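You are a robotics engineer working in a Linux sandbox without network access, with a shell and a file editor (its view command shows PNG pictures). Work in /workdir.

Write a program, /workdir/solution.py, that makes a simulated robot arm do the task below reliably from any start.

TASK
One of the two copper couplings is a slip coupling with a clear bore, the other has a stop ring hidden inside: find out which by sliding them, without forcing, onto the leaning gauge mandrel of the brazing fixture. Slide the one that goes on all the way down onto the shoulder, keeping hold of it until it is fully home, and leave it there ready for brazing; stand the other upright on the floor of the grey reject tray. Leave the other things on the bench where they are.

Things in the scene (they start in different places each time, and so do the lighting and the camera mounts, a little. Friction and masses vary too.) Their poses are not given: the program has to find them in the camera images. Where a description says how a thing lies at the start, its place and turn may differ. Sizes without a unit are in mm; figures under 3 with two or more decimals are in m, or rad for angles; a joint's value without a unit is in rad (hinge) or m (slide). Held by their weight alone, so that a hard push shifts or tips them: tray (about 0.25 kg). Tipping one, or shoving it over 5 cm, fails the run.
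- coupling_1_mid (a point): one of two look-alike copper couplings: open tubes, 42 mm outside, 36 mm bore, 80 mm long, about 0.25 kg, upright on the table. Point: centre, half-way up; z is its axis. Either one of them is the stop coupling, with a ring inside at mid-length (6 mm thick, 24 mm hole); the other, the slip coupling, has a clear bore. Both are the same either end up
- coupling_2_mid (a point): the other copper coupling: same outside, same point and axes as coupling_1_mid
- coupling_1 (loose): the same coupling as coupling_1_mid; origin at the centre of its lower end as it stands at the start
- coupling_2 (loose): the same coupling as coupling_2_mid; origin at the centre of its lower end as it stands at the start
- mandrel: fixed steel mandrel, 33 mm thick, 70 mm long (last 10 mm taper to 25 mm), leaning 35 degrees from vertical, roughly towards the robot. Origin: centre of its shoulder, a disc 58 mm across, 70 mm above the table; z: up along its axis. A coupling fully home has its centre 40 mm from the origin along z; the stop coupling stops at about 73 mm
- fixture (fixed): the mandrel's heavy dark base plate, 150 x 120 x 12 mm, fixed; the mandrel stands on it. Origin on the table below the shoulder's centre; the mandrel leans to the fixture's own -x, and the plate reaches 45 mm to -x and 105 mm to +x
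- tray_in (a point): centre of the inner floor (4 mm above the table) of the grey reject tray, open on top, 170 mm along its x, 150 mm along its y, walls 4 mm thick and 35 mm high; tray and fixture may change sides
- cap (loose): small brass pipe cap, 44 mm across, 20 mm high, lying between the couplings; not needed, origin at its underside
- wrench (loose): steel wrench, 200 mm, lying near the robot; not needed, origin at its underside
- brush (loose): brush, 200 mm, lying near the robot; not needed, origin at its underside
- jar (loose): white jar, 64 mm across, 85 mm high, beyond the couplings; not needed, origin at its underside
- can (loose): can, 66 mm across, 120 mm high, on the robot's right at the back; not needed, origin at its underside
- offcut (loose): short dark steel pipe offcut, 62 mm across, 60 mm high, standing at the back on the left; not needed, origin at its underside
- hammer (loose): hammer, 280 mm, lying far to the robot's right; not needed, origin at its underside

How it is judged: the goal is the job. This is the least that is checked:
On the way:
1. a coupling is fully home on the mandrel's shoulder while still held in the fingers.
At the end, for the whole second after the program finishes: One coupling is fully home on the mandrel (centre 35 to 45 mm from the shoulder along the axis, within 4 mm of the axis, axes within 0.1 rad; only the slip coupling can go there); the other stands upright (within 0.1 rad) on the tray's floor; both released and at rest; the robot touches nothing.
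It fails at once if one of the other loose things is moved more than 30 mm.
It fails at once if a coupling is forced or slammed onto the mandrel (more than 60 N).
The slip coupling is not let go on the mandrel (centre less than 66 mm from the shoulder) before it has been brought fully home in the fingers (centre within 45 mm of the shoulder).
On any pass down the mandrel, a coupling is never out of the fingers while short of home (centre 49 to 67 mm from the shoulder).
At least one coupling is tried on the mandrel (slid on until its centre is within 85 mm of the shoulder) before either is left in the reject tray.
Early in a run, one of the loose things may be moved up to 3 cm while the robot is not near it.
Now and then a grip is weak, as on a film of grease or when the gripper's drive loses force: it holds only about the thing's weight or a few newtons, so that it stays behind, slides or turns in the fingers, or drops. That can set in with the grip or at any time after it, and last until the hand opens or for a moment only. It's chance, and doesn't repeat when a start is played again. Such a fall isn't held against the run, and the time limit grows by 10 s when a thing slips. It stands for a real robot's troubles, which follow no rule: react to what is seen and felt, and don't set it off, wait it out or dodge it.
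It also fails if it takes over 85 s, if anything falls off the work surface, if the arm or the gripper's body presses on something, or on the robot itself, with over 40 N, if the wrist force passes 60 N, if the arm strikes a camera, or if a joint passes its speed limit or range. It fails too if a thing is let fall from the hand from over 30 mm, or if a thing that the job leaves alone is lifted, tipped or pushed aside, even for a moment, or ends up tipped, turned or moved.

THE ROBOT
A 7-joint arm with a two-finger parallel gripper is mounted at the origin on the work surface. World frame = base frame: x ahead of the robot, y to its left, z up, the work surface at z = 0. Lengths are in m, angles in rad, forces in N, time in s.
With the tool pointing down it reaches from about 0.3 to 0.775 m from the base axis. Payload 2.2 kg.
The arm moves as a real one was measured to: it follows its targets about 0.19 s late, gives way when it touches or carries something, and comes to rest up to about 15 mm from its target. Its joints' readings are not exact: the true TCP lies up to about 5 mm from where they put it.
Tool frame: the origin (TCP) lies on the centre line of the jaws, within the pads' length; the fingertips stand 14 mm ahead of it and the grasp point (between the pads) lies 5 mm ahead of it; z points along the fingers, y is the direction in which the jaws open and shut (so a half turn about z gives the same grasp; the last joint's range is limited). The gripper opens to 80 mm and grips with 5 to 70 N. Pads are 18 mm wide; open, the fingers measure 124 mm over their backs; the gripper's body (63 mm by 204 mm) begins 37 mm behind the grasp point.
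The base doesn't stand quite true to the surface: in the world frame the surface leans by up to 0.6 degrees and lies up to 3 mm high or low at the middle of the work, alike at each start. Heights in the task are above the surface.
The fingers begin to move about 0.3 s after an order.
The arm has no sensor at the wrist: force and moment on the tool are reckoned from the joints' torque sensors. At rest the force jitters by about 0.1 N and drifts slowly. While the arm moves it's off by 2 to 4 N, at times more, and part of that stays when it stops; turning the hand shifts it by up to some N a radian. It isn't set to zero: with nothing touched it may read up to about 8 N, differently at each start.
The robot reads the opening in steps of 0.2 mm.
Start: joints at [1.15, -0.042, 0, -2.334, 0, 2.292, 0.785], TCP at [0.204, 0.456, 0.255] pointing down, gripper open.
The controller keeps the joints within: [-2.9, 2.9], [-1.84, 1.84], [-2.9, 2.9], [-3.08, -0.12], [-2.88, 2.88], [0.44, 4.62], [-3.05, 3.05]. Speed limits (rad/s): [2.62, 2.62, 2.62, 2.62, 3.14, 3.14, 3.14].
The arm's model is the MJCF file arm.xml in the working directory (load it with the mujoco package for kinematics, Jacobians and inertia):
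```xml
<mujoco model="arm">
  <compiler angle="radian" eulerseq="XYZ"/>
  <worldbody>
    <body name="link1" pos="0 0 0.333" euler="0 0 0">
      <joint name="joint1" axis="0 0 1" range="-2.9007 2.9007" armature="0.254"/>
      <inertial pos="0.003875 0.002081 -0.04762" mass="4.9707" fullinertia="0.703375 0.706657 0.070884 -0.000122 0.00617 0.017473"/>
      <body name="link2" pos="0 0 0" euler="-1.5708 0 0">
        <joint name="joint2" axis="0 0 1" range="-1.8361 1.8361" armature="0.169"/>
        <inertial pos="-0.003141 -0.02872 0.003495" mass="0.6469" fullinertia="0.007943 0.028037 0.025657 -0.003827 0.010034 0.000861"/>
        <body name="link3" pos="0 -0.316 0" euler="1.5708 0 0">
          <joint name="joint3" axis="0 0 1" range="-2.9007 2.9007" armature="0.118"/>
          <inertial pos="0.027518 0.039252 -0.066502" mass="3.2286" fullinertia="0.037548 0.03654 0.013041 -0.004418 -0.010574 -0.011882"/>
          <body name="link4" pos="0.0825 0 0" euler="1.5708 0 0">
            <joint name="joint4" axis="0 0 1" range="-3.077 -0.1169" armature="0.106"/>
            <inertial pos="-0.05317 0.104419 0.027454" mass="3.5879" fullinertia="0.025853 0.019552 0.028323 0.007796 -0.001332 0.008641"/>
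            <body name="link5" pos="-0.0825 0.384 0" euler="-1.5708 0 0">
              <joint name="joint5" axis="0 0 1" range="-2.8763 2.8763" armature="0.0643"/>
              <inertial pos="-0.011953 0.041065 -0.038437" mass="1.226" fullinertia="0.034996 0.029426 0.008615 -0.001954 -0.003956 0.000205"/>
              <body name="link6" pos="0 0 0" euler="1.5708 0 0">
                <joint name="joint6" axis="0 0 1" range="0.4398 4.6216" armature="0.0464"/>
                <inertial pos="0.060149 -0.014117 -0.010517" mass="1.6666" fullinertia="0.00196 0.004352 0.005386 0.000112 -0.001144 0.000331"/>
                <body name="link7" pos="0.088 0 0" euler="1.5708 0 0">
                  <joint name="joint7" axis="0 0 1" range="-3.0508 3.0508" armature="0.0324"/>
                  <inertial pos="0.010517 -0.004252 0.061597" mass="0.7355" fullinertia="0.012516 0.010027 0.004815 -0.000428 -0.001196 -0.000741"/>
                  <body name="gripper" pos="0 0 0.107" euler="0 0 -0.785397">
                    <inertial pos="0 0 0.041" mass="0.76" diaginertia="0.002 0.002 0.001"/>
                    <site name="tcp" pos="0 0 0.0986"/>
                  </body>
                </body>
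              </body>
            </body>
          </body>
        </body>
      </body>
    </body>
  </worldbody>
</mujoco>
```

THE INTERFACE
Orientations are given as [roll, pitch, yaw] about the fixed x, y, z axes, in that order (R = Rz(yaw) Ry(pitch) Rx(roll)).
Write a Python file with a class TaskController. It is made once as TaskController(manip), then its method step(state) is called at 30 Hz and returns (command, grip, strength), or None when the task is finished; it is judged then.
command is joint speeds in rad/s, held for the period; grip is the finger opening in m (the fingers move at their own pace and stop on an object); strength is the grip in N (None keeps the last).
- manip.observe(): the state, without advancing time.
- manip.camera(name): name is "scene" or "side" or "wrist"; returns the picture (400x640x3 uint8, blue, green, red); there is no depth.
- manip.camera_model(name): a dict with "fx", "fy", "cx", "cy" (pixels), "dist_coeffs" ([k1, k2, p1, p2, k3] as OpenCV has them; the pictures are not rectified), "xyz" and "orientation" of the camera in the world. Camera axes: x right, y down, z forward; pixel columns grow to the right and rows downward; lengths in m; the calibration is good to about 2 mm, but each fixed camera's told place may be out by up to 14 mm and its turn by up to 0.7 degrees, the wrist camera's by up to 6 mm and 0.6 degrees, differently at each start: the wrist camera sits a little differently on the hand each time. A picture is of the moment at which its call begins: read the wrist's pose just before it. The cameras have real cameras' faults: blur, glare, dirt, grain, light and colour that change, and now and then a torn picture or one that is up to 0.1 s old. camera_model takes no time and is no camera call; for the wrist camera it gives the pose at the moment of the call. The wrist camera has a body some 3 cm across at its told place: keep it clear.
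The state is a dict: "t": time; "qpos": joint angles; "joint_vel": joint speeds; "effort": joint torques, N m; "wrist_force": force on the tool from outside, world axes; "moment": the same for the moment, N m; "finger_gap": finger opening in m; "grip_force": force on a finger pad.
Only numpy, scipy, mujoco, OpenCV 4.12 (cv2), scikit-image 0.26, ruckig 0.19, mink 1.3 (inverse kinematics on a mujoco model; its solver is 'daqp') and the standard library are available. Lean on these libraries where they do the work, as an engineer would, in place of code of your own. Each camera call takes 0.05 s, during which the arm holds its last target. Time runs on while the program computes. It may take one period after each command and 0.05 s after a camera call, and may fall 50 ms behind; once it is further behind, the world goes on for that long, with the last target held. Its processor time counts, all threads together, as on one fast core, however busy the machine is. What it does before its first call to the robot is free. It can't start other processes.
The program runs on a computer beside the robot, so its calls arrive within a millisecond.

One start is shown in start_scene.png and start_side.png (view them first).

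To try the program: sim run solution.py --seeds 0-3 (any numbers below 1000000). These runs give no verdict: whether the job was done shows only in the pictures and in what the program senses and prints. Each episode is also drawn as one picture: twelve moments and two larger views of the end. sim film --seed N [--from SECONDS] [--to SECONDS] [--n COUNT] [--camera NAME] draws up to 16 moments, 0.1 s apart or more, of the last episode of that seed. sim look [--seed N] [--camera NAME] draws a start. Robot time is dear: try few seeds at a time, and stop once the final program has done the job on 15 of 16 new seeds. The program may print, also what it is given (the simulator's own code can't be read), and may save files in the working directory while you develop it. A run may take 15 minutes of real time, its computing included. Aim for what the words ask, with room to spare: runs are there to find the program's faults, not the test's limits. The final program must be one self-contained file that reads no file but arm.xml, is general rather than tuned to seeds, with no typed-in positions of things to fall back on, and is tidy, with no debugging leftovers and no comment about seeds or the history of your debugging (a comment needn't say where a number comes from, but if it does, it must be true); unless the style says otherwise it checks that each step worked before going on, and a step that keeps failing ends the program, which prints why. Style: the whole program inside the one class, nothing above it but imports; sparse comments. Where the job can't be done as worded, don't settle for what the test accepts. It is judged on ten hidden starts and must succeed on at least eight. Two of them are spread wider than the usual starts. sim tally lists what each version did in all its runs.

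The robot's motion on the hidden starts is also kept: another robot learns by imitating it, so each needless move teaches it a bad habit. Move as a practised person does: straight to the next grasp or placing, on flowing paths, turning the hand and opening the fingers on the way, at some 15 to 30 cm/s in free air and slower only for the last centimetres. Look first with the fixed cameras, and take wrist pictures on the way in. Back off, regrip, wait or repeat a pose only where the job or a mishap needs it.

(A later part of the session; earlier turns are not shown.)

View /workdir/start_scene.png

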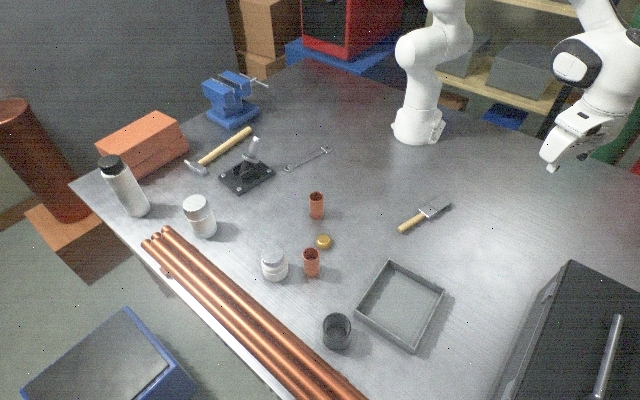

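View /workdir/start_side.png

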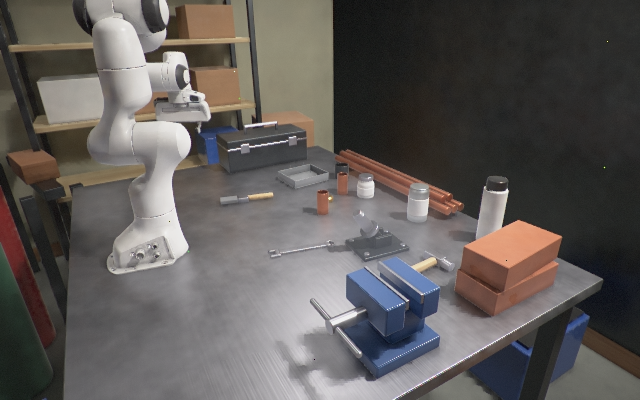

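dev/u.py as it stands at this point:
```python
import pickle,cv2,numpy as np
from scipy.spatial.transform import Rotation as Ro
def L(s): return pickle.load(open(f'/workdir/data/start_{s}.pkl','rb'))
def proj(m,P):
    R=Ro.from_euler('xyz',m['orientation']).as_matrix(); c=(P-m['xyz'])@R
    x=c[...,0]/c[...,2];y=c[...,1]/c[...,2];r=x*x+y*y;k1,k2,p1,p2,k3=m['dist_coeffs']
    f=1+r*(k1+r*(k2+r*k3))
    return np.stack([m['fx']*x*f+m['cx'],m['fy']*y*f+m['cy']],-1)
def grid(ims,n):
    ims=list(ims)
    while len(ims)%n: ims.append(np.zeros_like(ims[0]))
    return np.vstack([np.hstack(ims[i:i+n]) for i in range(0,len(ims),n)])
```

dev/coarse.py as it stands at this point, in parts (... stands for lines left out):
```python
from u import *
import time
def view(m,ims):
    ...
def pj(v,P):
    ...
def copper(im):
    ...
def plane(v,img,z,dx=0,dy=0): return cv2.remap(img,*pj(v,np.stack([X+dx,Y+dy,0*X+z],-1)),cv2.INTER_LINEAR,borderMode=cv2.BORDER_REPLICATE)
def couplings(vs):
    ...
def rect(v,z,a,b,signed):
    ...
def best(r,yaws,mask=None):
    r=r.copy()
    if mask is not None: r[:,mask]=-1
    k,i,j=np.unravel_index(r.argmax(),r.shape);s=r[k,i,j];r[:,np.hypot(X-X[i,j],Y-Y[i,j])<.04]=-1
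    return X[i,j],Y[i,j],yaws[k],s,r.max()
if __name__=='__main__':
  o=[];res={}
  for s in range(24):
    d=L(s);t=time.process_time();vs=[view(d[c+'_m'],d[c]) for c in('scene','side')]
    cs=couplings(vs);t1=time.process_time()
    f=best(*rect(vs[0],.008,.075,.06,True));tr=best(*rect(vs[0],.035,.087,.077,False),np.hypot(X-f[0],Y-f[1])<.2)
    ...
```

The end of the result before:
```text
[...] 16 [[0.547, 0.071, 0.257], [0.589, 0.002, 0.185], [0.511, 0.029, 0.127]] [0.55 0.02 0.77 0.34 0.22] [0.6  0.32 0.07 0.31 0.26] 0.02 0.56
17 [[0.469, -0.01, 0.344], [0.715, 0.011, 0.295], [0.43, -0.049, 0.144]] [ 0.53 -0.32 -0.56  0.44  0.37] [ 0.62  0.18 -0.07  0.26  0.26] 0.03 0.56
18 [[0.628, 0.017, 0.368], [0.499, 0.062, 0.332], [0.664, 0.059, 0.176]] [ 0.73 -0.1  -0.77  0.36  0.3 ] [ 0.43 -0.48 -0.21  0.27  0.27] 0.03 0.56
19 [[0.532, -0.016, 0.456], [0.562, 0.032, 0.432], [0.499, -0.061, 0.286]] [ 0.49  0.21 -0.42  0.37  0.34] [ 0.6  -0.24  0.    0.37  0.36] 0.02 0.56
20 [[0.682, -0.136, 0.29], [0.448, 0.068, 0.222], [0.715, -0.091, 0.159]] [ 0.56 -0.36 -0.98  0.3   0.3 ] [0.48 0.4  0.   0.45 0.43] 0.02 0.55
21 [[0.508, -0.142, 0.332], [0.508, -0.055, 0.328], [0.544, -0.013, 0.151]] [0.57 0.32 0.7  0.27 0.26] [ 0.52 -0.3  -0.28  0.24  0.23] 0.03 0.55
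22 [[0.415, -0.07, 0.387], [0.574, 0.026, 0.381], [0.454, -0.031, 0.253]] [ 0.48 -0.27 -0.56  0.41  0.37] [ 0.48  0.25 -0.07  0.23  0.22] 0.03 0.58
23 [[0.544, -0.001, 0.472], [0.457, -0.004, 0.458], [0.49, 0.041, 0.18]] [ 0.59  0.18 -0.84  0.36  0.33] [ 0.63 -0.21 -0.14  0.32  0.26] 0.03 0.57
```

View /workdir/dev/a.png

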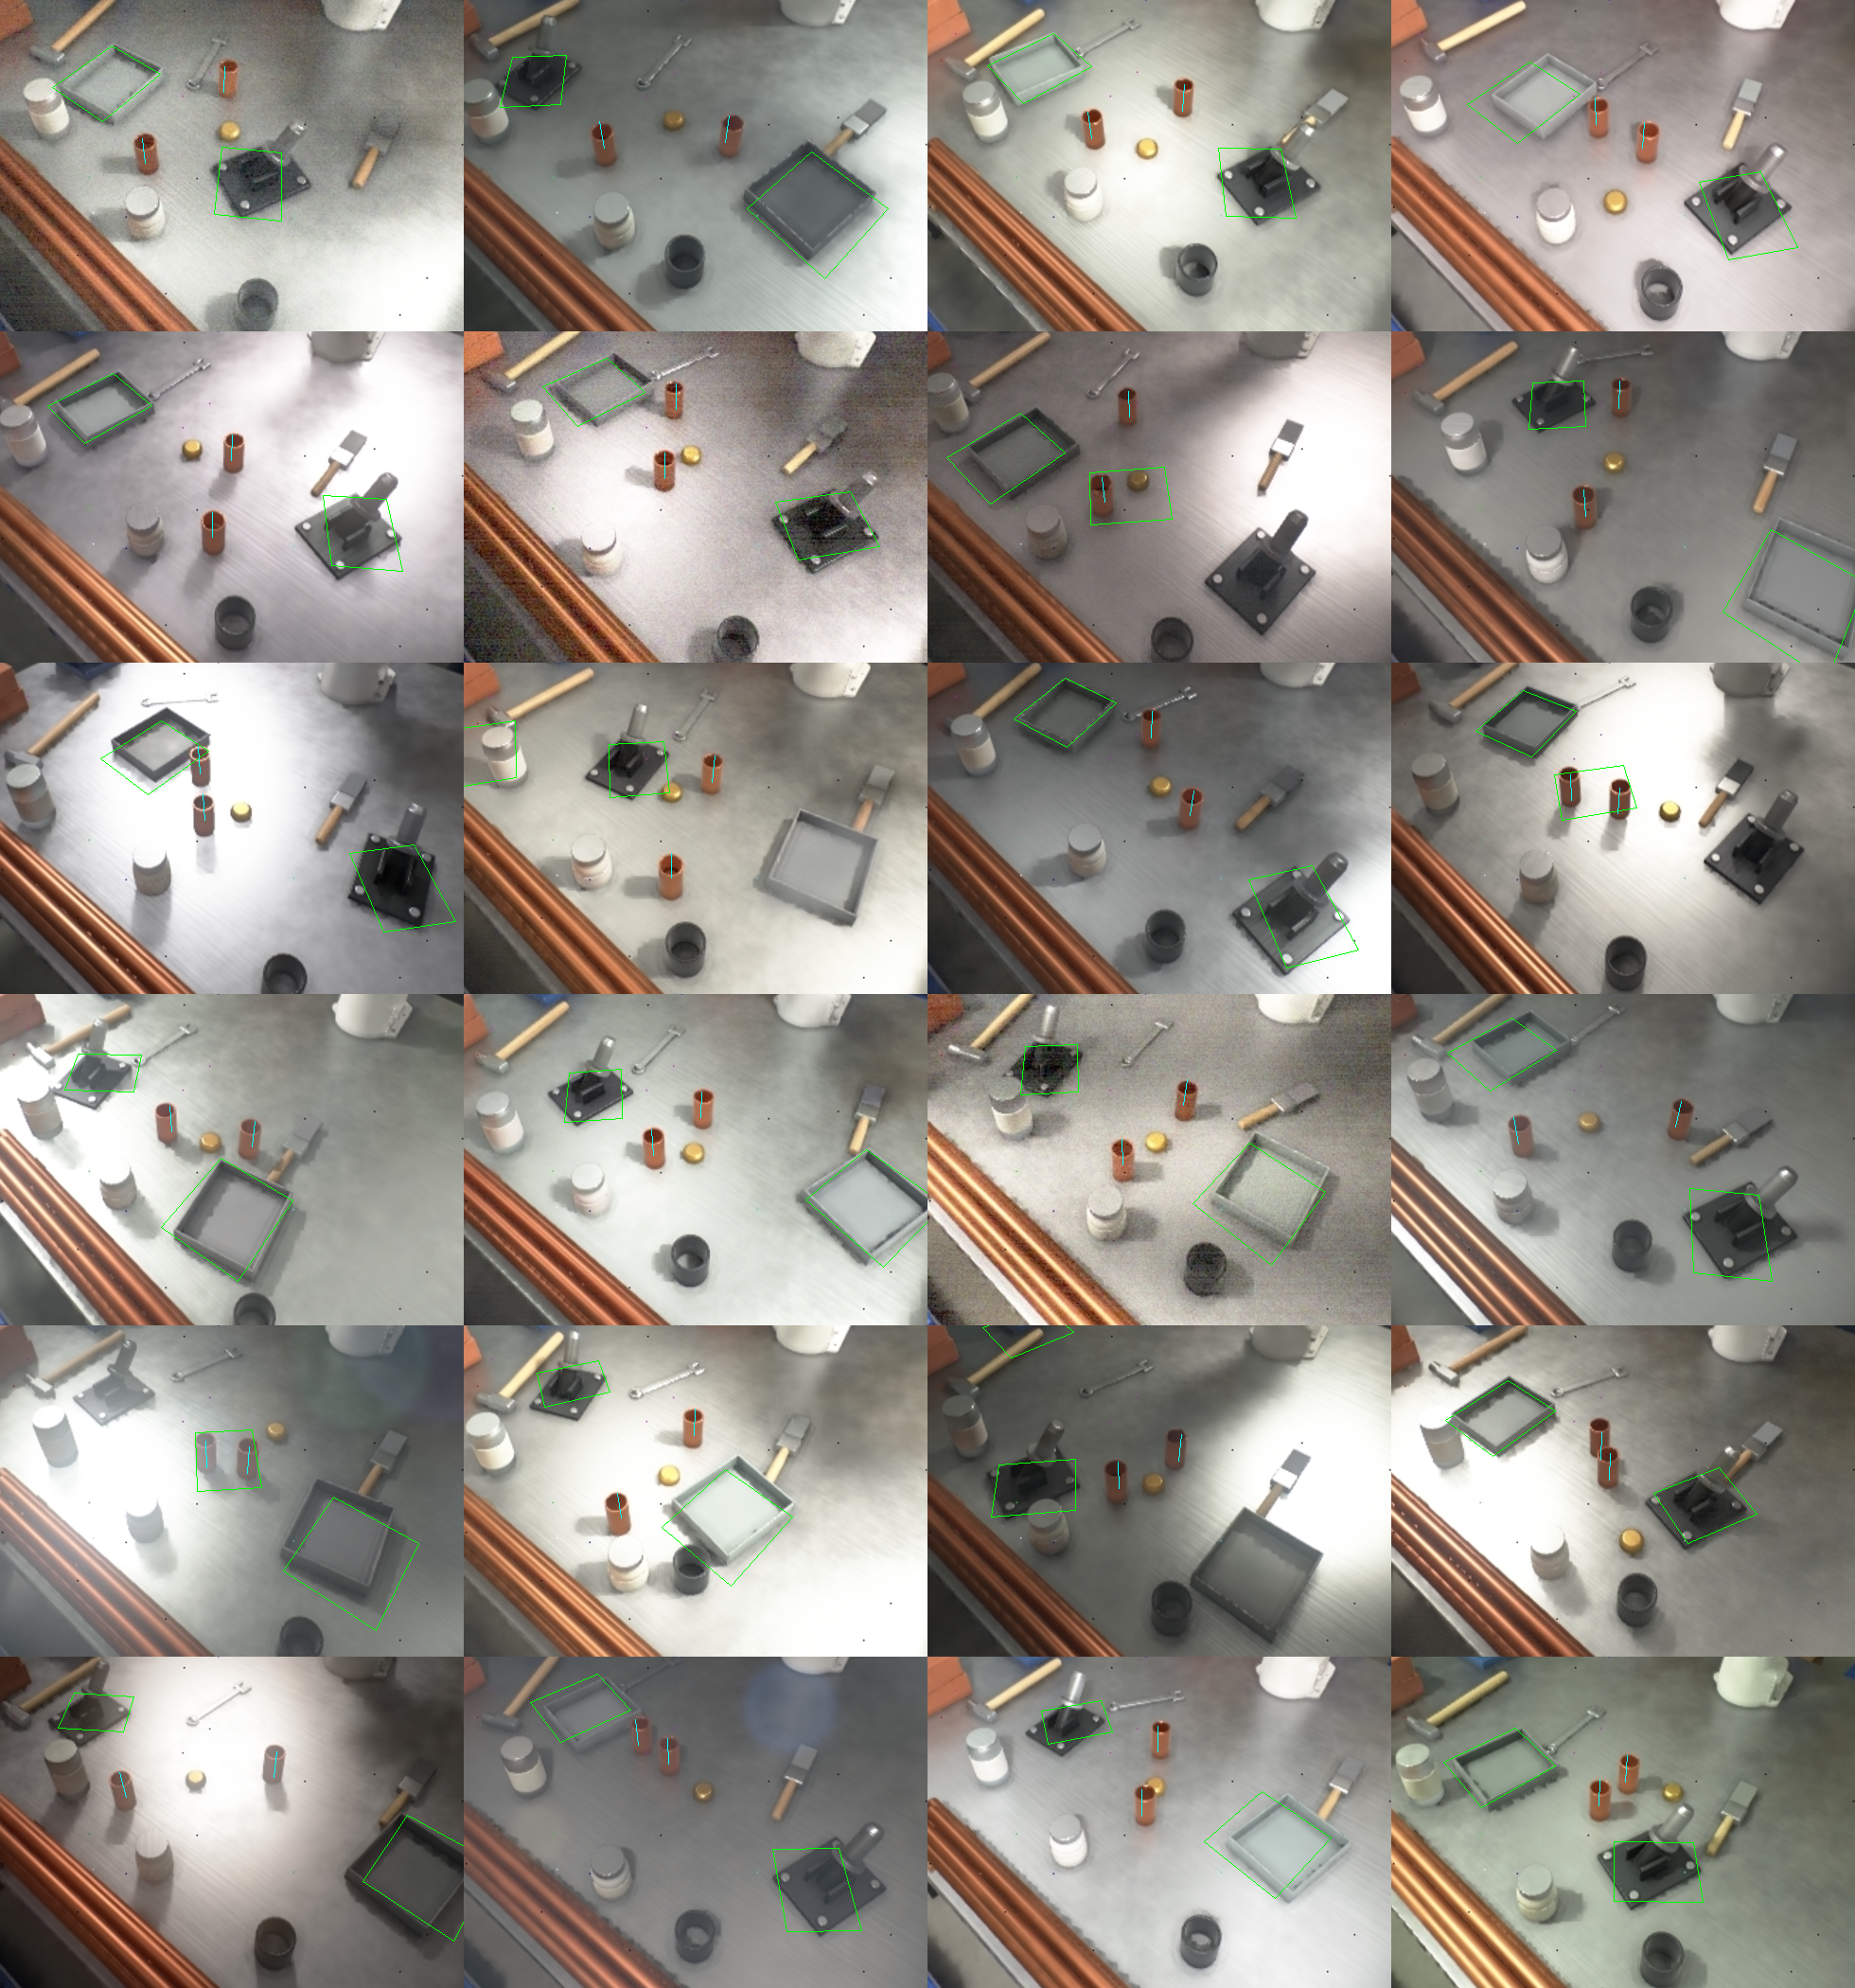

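```bash
cd /workdir/dev; python - <<'E'
t=open('coarse.py').read()
a=t.index('def rect');b=t.index('def best')
t=t[:a]+'''S2=.004
def rect(v,a,b,heights,signed):
    g=cv2.GaussianBlur(np.log(v['im'].mean(2)+15),(0,0),.6)
    G=[]
    for z in heights:
        p=plane(v,g,z);gx=cv2.Sobel(p,-1,0,1)/8;gy=cv2.Sobel(p,-1,1,0)/8
        k=1/(np.hypot(gx,gy)+.015);G.append((gx*k,gy*k))
    res=[]
    yaws=np.radians(np.arange(-60,61,4))
    H,W=X.shape;n=int(np.hypot(H,W))
    for yaw in yaws:
        c,s=float(np.cos(yaw)),float(np.sin(yaw));tot=[]
        w,h=int(W*c+H*abs(s)),int(H*c+W*abs(s))
        A=np.array([[c,s],[-s,c]]);M=np.c_[A,np.array([W,H])/2-A@[w/2,h/2]]
        sides=0
        for gx,gy in G:
            ex,ey=[cv2.warpAffine(e,M,(w,h),flags=cv2.WARP_INVERSE_MAP|1) for e in(gx*c+gy*s,gy*c-gx*s)]
            if signed: ex,ey=ex*abs(ex),ey*abs(ey)
            else: ex=ex*ex-ey*ey;ey=-ex
            ex=cv2.blur(ex,(int(1.8*b/S)|1,3));ey=cv2.blur(ey,(3,int(1.8*a/S)|1))
            sg=-1 if signed else 1
            sides=sides+np.array([np.roll(ex,-round(a/S),0),sg*np.roll(ex,round(a/S),0),np.roll(ey,-round(b/S),1),sg*np.roll(ey,round(b/S),1)])
        res.append(cv2.warpAffine((sides.mean(0)+.5*sides.min(0))/len(G),M,(W,H)))
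    return np.array(res),yaws
'''+t[b:]
t=t.replace("rect(vs[0],.008,.075,.06,True)","rect(vs[0],.075,.06,[.006],True)").replace("rect(vs[0],.035,.087,.077,False)","rect(vs[0],.087,.077,[.035,.002],False)")
open('coarse.py','w').write(t)
E
OMP_NUM_THREADS=1 python coarse.py | cut -d']' -f5-
```

View /workdir/dev/a.png

```text
 [ 0.56  0.13 -0.42  0.58  0.4 ] [ 0.59 -0.24  0.14  0.55  0.35] 0.03 0.34
 [ 0.63 -0.31  0.35  0.68  0.34] [ 0.52  0.28 -0.14  0.67  0.4 ] 0.03 0.36
 [ 0.51  0.25 -0.28  0.71  0.51] [ 0.59 -0.3  -0.28  0.48  0.27] 0.02 0.35
 [ 0.53  0.28 -0.21  0.67  0.37] [ 0.58 -0.16  0.    0.5   0.34] 0.03 0.35
 [ 0.49  0.3  -0.35  0.6   0.36] [ 0.56 -0.29 -0.21  0.67  0.47] 0.02 0.33
 [ 0.49  0.27 -0.28  0.89  0.54] [ 0.51 -0.29  0.    0.55  0.27] 0.02 0.33
 [ 0.6   0.31 -0.07  0.71  0.36] [ 0.68 -0.19 -0.14  0.67  0.49] 0.02 0.34
 [ 0.48 -0.22 -0.21  0.69  0.34] [0.53 0.4  0.21 0.57 0.28] 0.03 0.35
 [0.5  0.34 0.21 1.04 0.43] [ 0.5  -0.22 -0.07  0.64  0.39] 0.02 0.35
 [ 0.56 -0.13  0.28  0.89  0.46] [0.49 0.3  0.28 0.65 0.27] 0.03 0.35
 [ 0.6   0.37 -0.21  0.54  0.4 ] [ 0.52 -0.25  0.21  0.61  0.29] 0.02 0.35
 [0.46 0.29 0.   1.   0.46] [ 0.48 -0.28  0.21  0.77  0.38] 0.02 0.33
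 [ 0.64 -0.31  0.42  0.81  0.42] [0.68 0.15 0.28 0.76 0.57] 0.03 0.35
 [ 0.57 -0.22 -0.21  0.84  0.48] [ 0.47  0.38 -0.28  0.63  0.32] 0.03 0.34
 [ 0.59 -0.26  0.35  0.75  0.44] [0.52 0.27 0.14 0.6  0.33] 0.03 0.34
 [ 0.55  0.31 -0.35  0.79  0.46] [ 0.51 -0.27 -0.14  0.56  0.38] 0.02 0.36
 [ 0.57 -0.29 -0.07  0.7   0.41] [0.57 0.28 0.21 0.58 0.38] 0.03 0.34
 [ 0.55 -0.32  0.35  0.93  0.46] [ 0.58  0.16 -0.14  0.6   0.22] 0.03 0.35
 [ 0.72 -0.12 -0.35  0.74  0.39] [0.62 0.3  0.   0.71 0.31] 0.03 0.34
 [ 0.52  0.19 -0.21  0.77  0.54] [ 0.59 -0.25  0.    0.78  0.39] 0.02 0.34
 [ 0.58 -0.37  0.    0.78  0.48] [ 0.49  0.38 -0.14  0.73  0.36] 0.03 0.35
 [ 0.55  0.34 -0.35  0.52  0.27] [ 0.52 -0.27 -0.21  0.35  0.21] 0.03 0.35
 [ 0.51 -0.28  0.28  0.76  0.41] [ 0.46  0.28 -0.14  0.57  0.34] 0.03 0.37
 [ 0.58  0.16 -0.28  0.8   0.37] [ 0.6  -0.2  -0.14  0.56  0.33] 0.03 0.36
```

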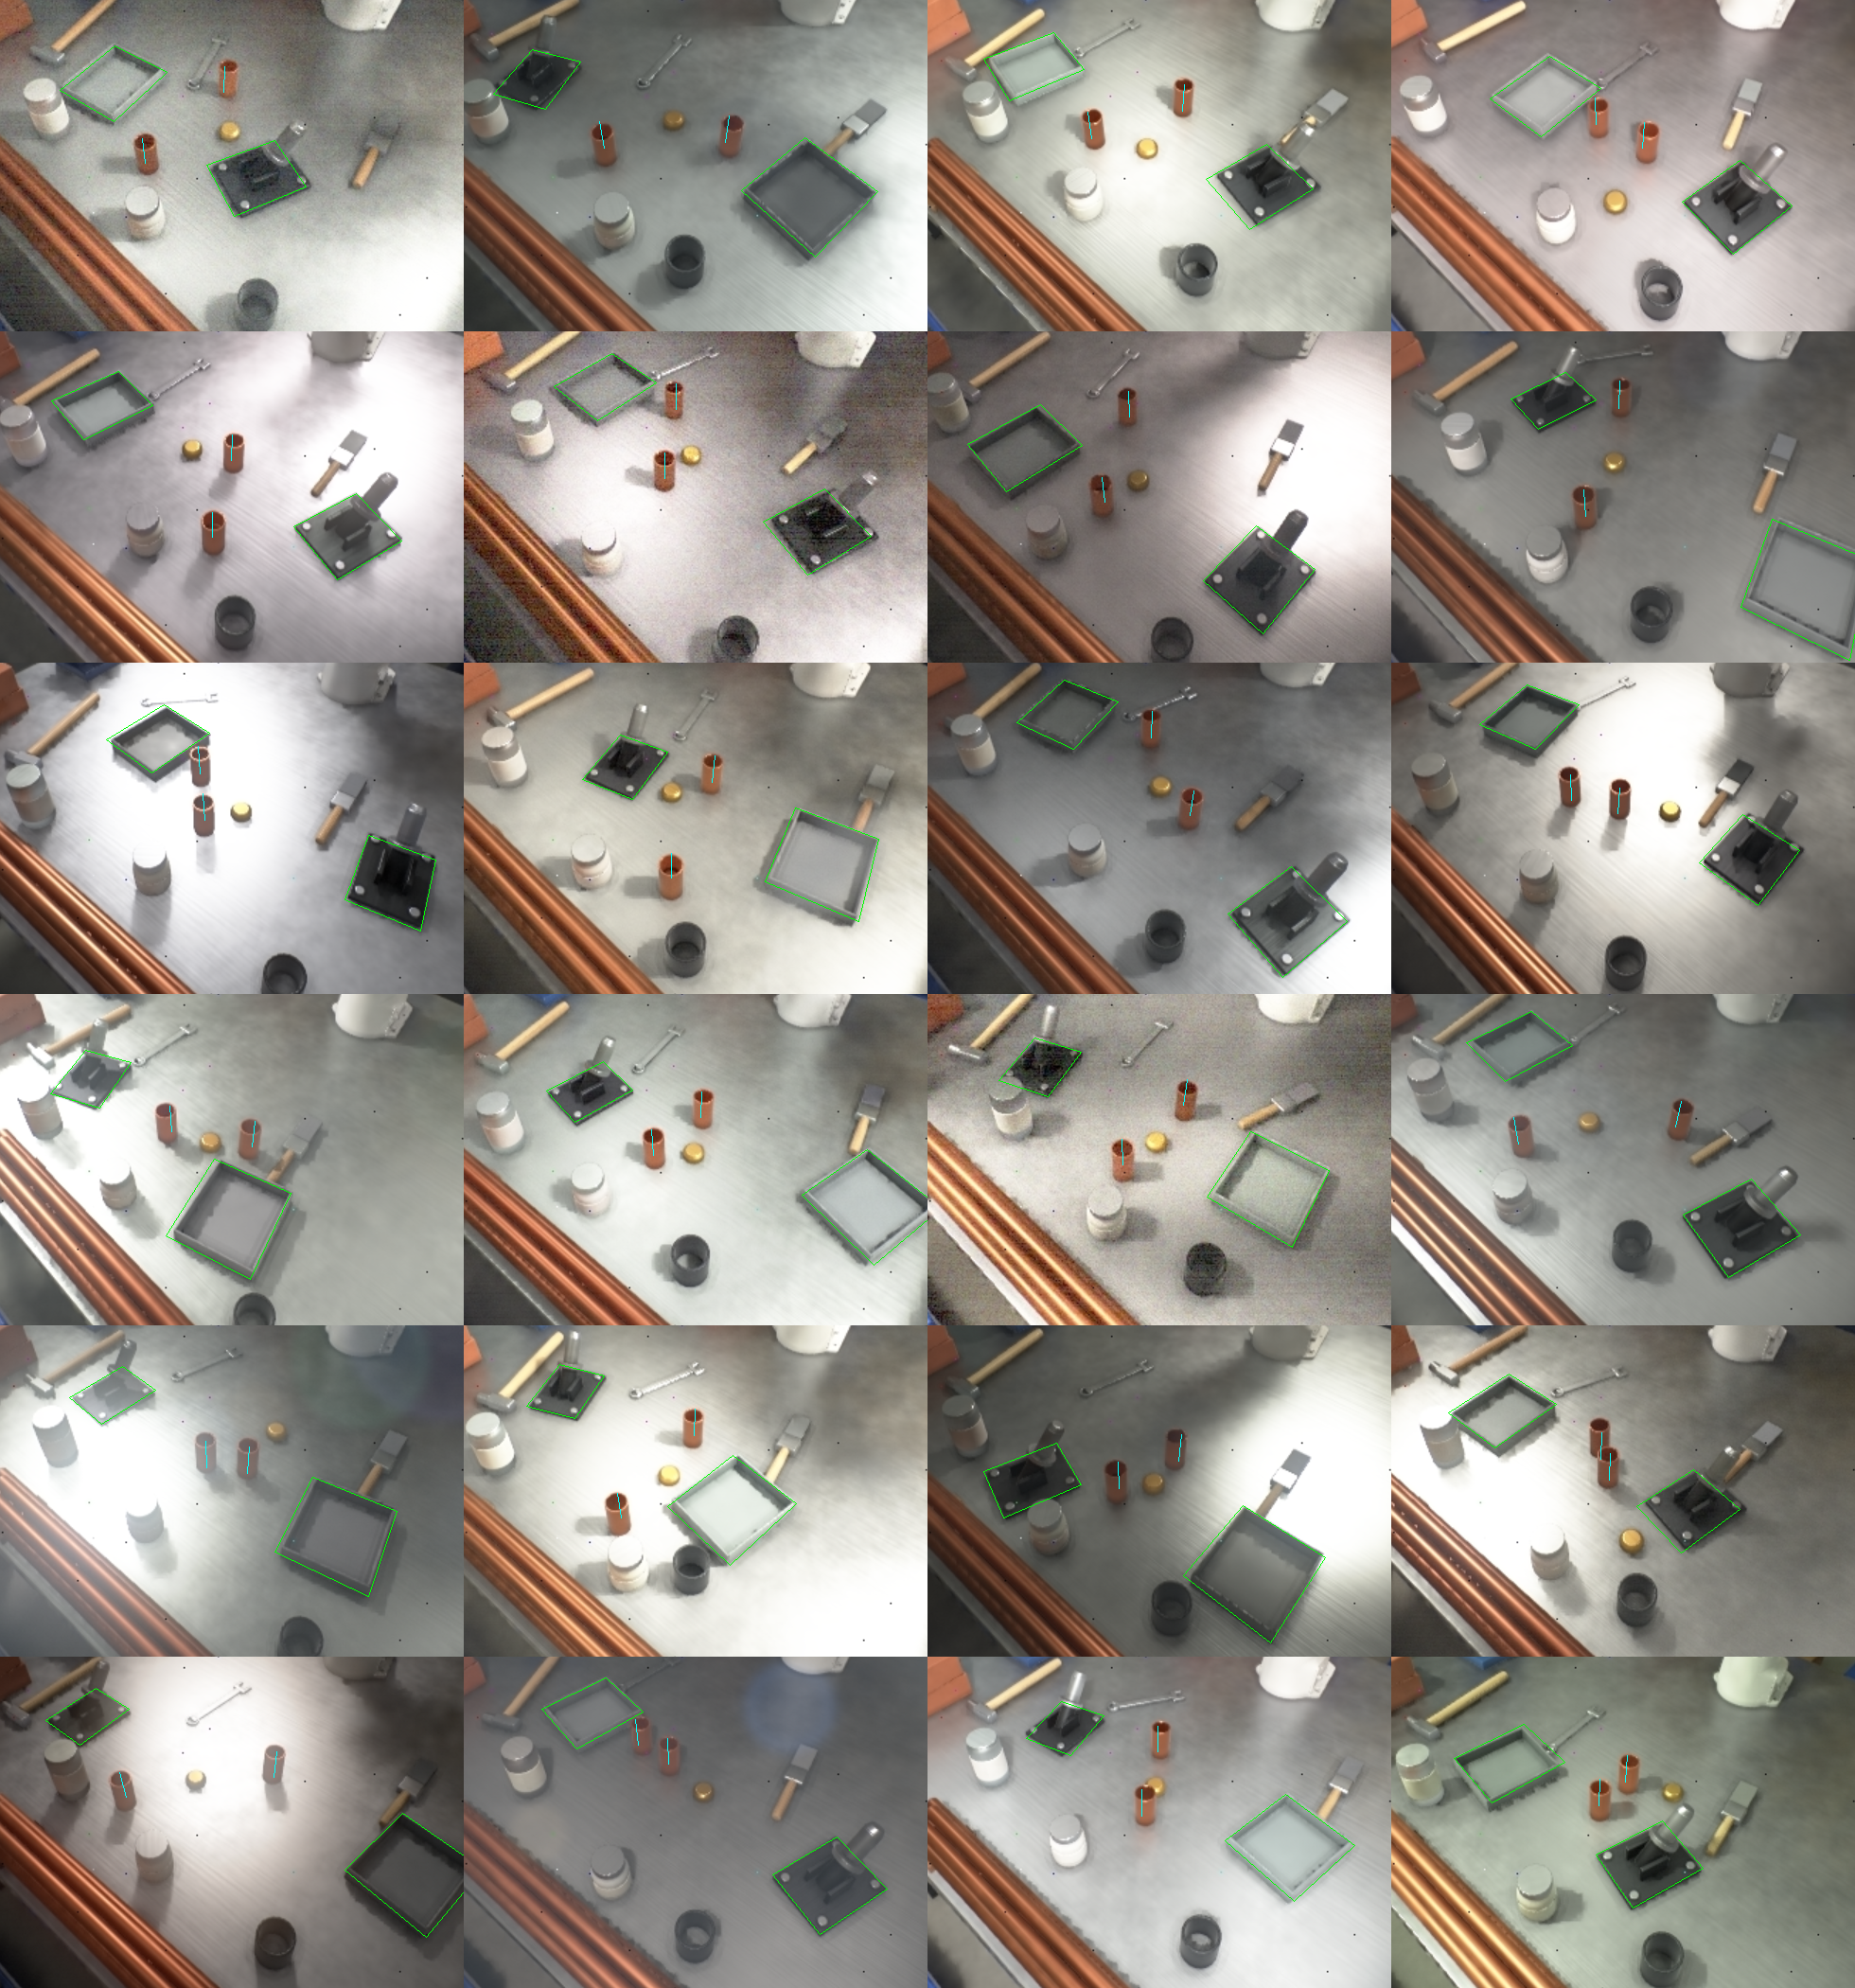

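```bash
cd /workdir/dev; cat > fly.py <<'E'
import numpy as np, pickle, mujoco, sys
from scipy.spatial.transform import Rotation as Ro
class TaskController:
    def __init__(s, m):
        s.m=m; s.M=mujoco.MjModel.from_xml_path('/workdir/arm.xml'); s.d=mujoco.MjData(s.M); s.g=None; s.log=[]; s.pics=[]
    def fk(s,q):
        s.d.qpos[:]=q; mujoco.mj_kinematics(s.M,s.d); mujoco.mj_comPos(s.M,s.d); J=np.zeros((6,7)); mujoco.mj_jacSite(s.M,s.d,J[:3],J[3:],0)
        return s.d.site_xpos[0].copy(),s.d.site_xmat[0].reshape(3,3).copy(),J
    def step(s, st):
        s.st=st
        if s.g is None: s.q=st['qpos'].copy(); s.g=s.run()
        v=next(s.g,None)
        if v is None:
            pickle.dump((s.log,s.pics),open('/workdir/data/fly_%d.pkl'%s.seed,'wb')); return None
        s.log.append(dict(st,qt=s.q.copy(),v=v)); s.q=s.q+v/30
        return v,.08,None
    def move(s,p1,R1,T,hold=1.):
        p0,R0,_=s.fk(s.q); w=Ro.from_matrix(R1@R0.T).as_rotvec(); n=int(T*30)
        for k in range(1,n+1):
            u=k/n;u=u*u*(3-2*u) ; p,R,J=s.fk(s.q)
            e=np.r_[p0+(p1-p0)*u-p,(Ro.from_rotvec(w*u)*Ro.from_matrix(R0@R.T)).as_rotvec()]
            P=np.linalg.pinv(J); yield (P@e+(np.eye(7)-P@J)@np.array([0,0,-s.q[2],0,0,0,0])*.05)*30
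        for k in range(int(hold*30)): yield np.zeros(7)
    def pic(s):
        s.pics.append((s.m.observe(),s.m.camera_model('wrist'),s.m.camera('wrist')))
    def run(s):
        y=s.m.camera_model('scene')['xyz']
        s.seed=[k for k in range(24) if np.allclose(pickle.load(open(f'/workdir/data/start_{k}.pkl','rb'))['scene_m']['xyz'],y)][0]
        cs,f,tr=pickle.load(open('/workdir/dev/coarse.pkl','rb'))[s.seed]
        D=Ro.from_euler('x',np.pi).as_matrix(); c=min(cs[:2])
        s.pic()
        yield from s.move(np.array([c[0],c[1],.2]),D,2.5); s.pic()
        yield from s.move(np.array([c[0],c[1],.16]),D,.7); s.pic()
        yield from s.move(np.array([c[0],c[1],.25]),D,1,.5)
        Rz=Ro.from_euler('z',f[2]).as_matrix(); o=np.array([f[0],f[1],.07])-.03*Rz[:,0]
        R=Rz@Ro.from_euler('y',-np.radians(35)).as_matrix()@D
        yield from s.move(o-R[:,2]*.2,R,2); s.pic()
        yield from s.move(o-R[:,2]*.16,R,1); s.pic()
        yield from s.move(o-R[:,2]*.11,R,2); s.pic()
        for ax in (0,1):
            p=o-R[:,2]*.11
            yield from s.move(p+R[:,ax]*.015,R,1.5,.2)
            yield from s.move(p,R,1.5,.2)
E
cd ..; sim run dev/fly.py --seeds 0-1; cd dev; python - <<'E'
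from u import *
cv2.imwrite('a.png',grid([p[2] for s in(0,1) for p in pickle.load(open(f'../data/fly_{s}.pkl','rb'))[1]],3))
try:
    import matplotlib; print('mpl')
except Exception as e: print(e)
E
```

View /workdir/dev/a.png

```text
seed 0: ran (23.1 s)
  peaks (forces smoothed over 0.04 s; joint_speed as a share of its limit): {'wrist_N': 0.82, 'joint_speed': 0.51}
seed 1: ran (23.1 s)
  peaks (forces smoothed over 0.04 s; joint_speed as a share of its limit): {'wrist_N': 1.11, 'joint_speed': 0.62}
seed 0 drawn, picture: /workdir/pics/film_28_0.png
seed 1 drawn, picture: /workdir/pics/film_28_1.png
2 run
No module named 'matplotlib'
```

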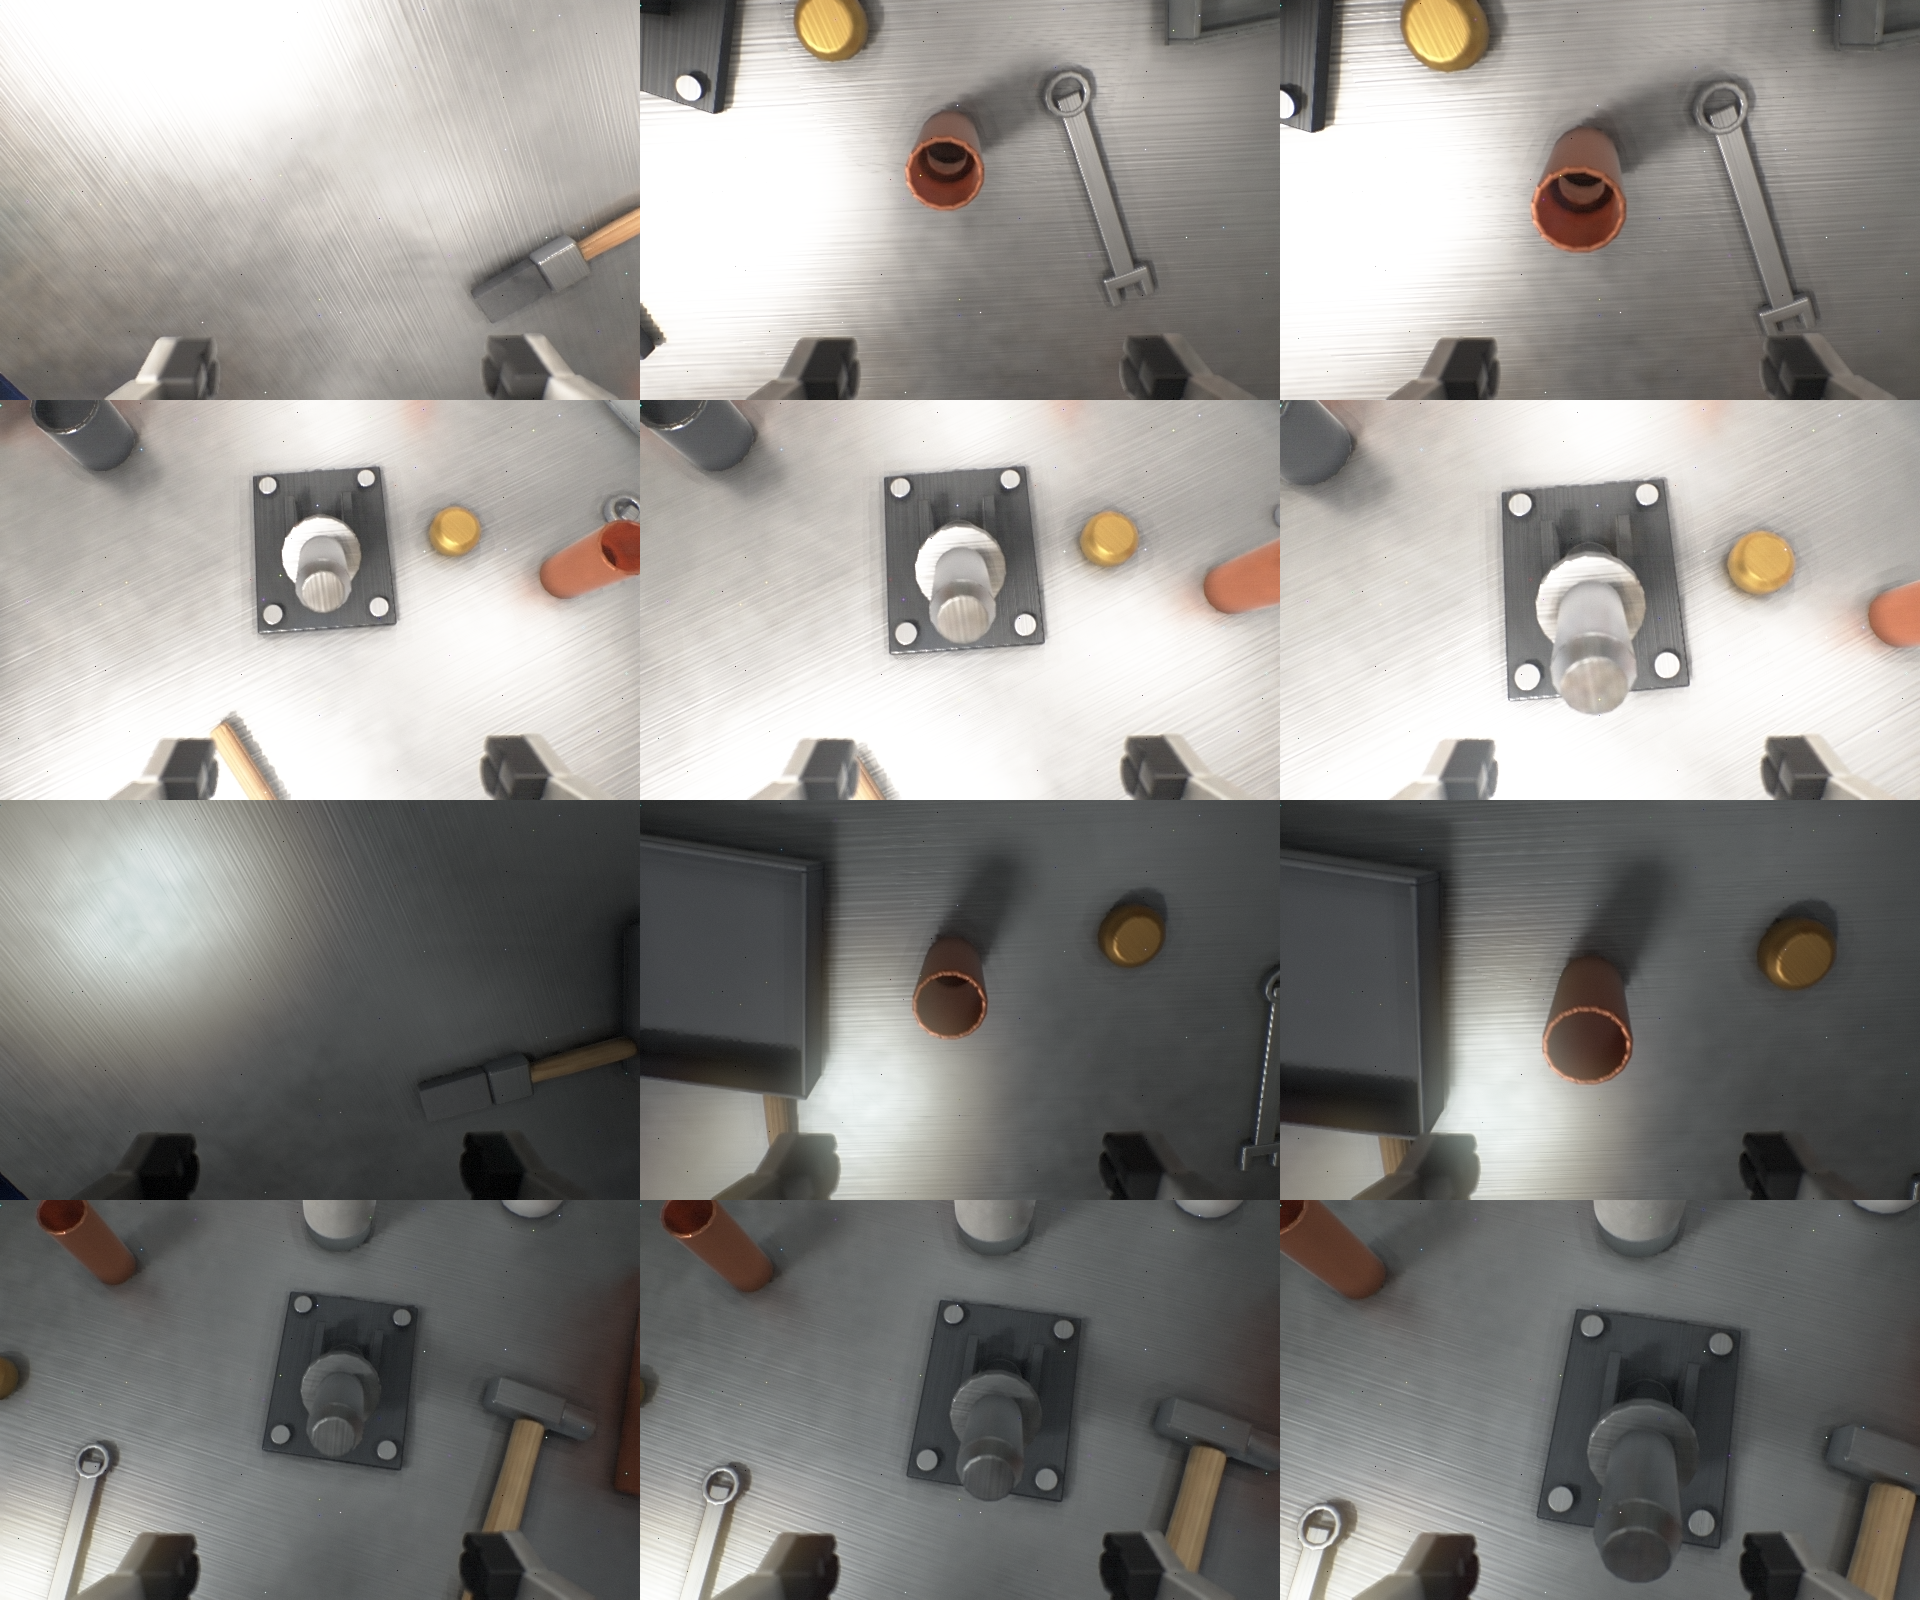

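```bash
cd /workdir/dev; cat >> u.py <<'E'
import mujoco
_M=mujoco.MjModel.from_xml_path('/workdir/arm.xml');_d=mujoco.MjData(_M)
def fk(q):
    _d.qpos[:]=q; mujoco.mj_kinematics(_M,_d); mujoco.mj_comPos(_M,_d); J=np.zeros((6,7)); mujoco.mj_jacSite(_M,_d,J[:3],J[3:],0)
    return _d.site_xpos[0].copy(),_d.site_xmat[0].reshape(3,3).copy(),J
COL=[(0,0,220),(0,160,0),(220,0,0),(0,160,200),(200,0,200),(200,160,0),(0,0,0)]
def plot(t,panels,fn='a.png',W=1800,H=230):
    o=[];t=np.array(t)
    for name,y in panels:
        y=np.array(y,float).reshape(len(t),-1);im=np.full((H,W,3),255,'u1');lo,hi=np.nanmin(y),np.nanmax(y)+1e-9
        X=lambda x:(50+(x-t[0])/(t[-1]-t[0])*(W-60));Y=lambda v:(H-12-(v-lo)/(hi-lo)*(H-24))
        for x in range(int(t[0])+1,int(t[-1])+1): cv2.line(im,(int(X(x)),0),(int(X(x)),H),(225,)*3);cv2.putText(im,str(x),(int(X(x)),H-2),0,.35,(0,0,0))
        st=10**np.floor(np.log10((hi-lo)/2));st*=1 if (hi-lo)/st<10 else 2
        for v in np.arange(np.ceil(lo/st)*st,hi,st): cv2.line(im,(50,int(Y(v))),(W,int(Y(v))),(215,)*3);cv2.putText(im,'%.3g'%round(v,6),(0,int(Y(v))+4),0,.4,(0,0,0))
        for k in range(y.shape[1]): cv2.polylines(im,[np.c_[X(t),Y(np.nan_to_num(y[:,k]))].astype('i4')],False,COL[k%7],1,cv2.LINE_AA)
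        cv2.putText(im,name,(60,14),0,.5,(0,0,0));im[-1]=0;o.append(im)
    cv2.imwrite(fn,np.vstack(o))
E
python - <<'E'
from u import *
P=[]
lg=pickle.load(open('../data/fly_0.pkl','rb'))[0]
g=lambda k:np.array([l[k] for l in lg])
t=g('t');q=g('qpos');qt=g('qt')
qd=np.array([np.interp(t-.19,t,qt[:,j]) for j in range(7)]).T
e=np.array([fk(b)[2]@(a-b) for a,b in zip(q,qd)])
plot(t,[('v',g('v')),('jv',g('joint_vel')),('q-qt delayed mrad',(q-qd)*1e3),('mm',e[:,:3]*1e3),('mrad',e[:,3:]*1e3),('F',g('wrist_force')),('M',g('moment'))])
print(np.unique(np.diff(t).round(3)))
E
```

View /workdir/dev/a.png

```text
[0.033 0.083]
```

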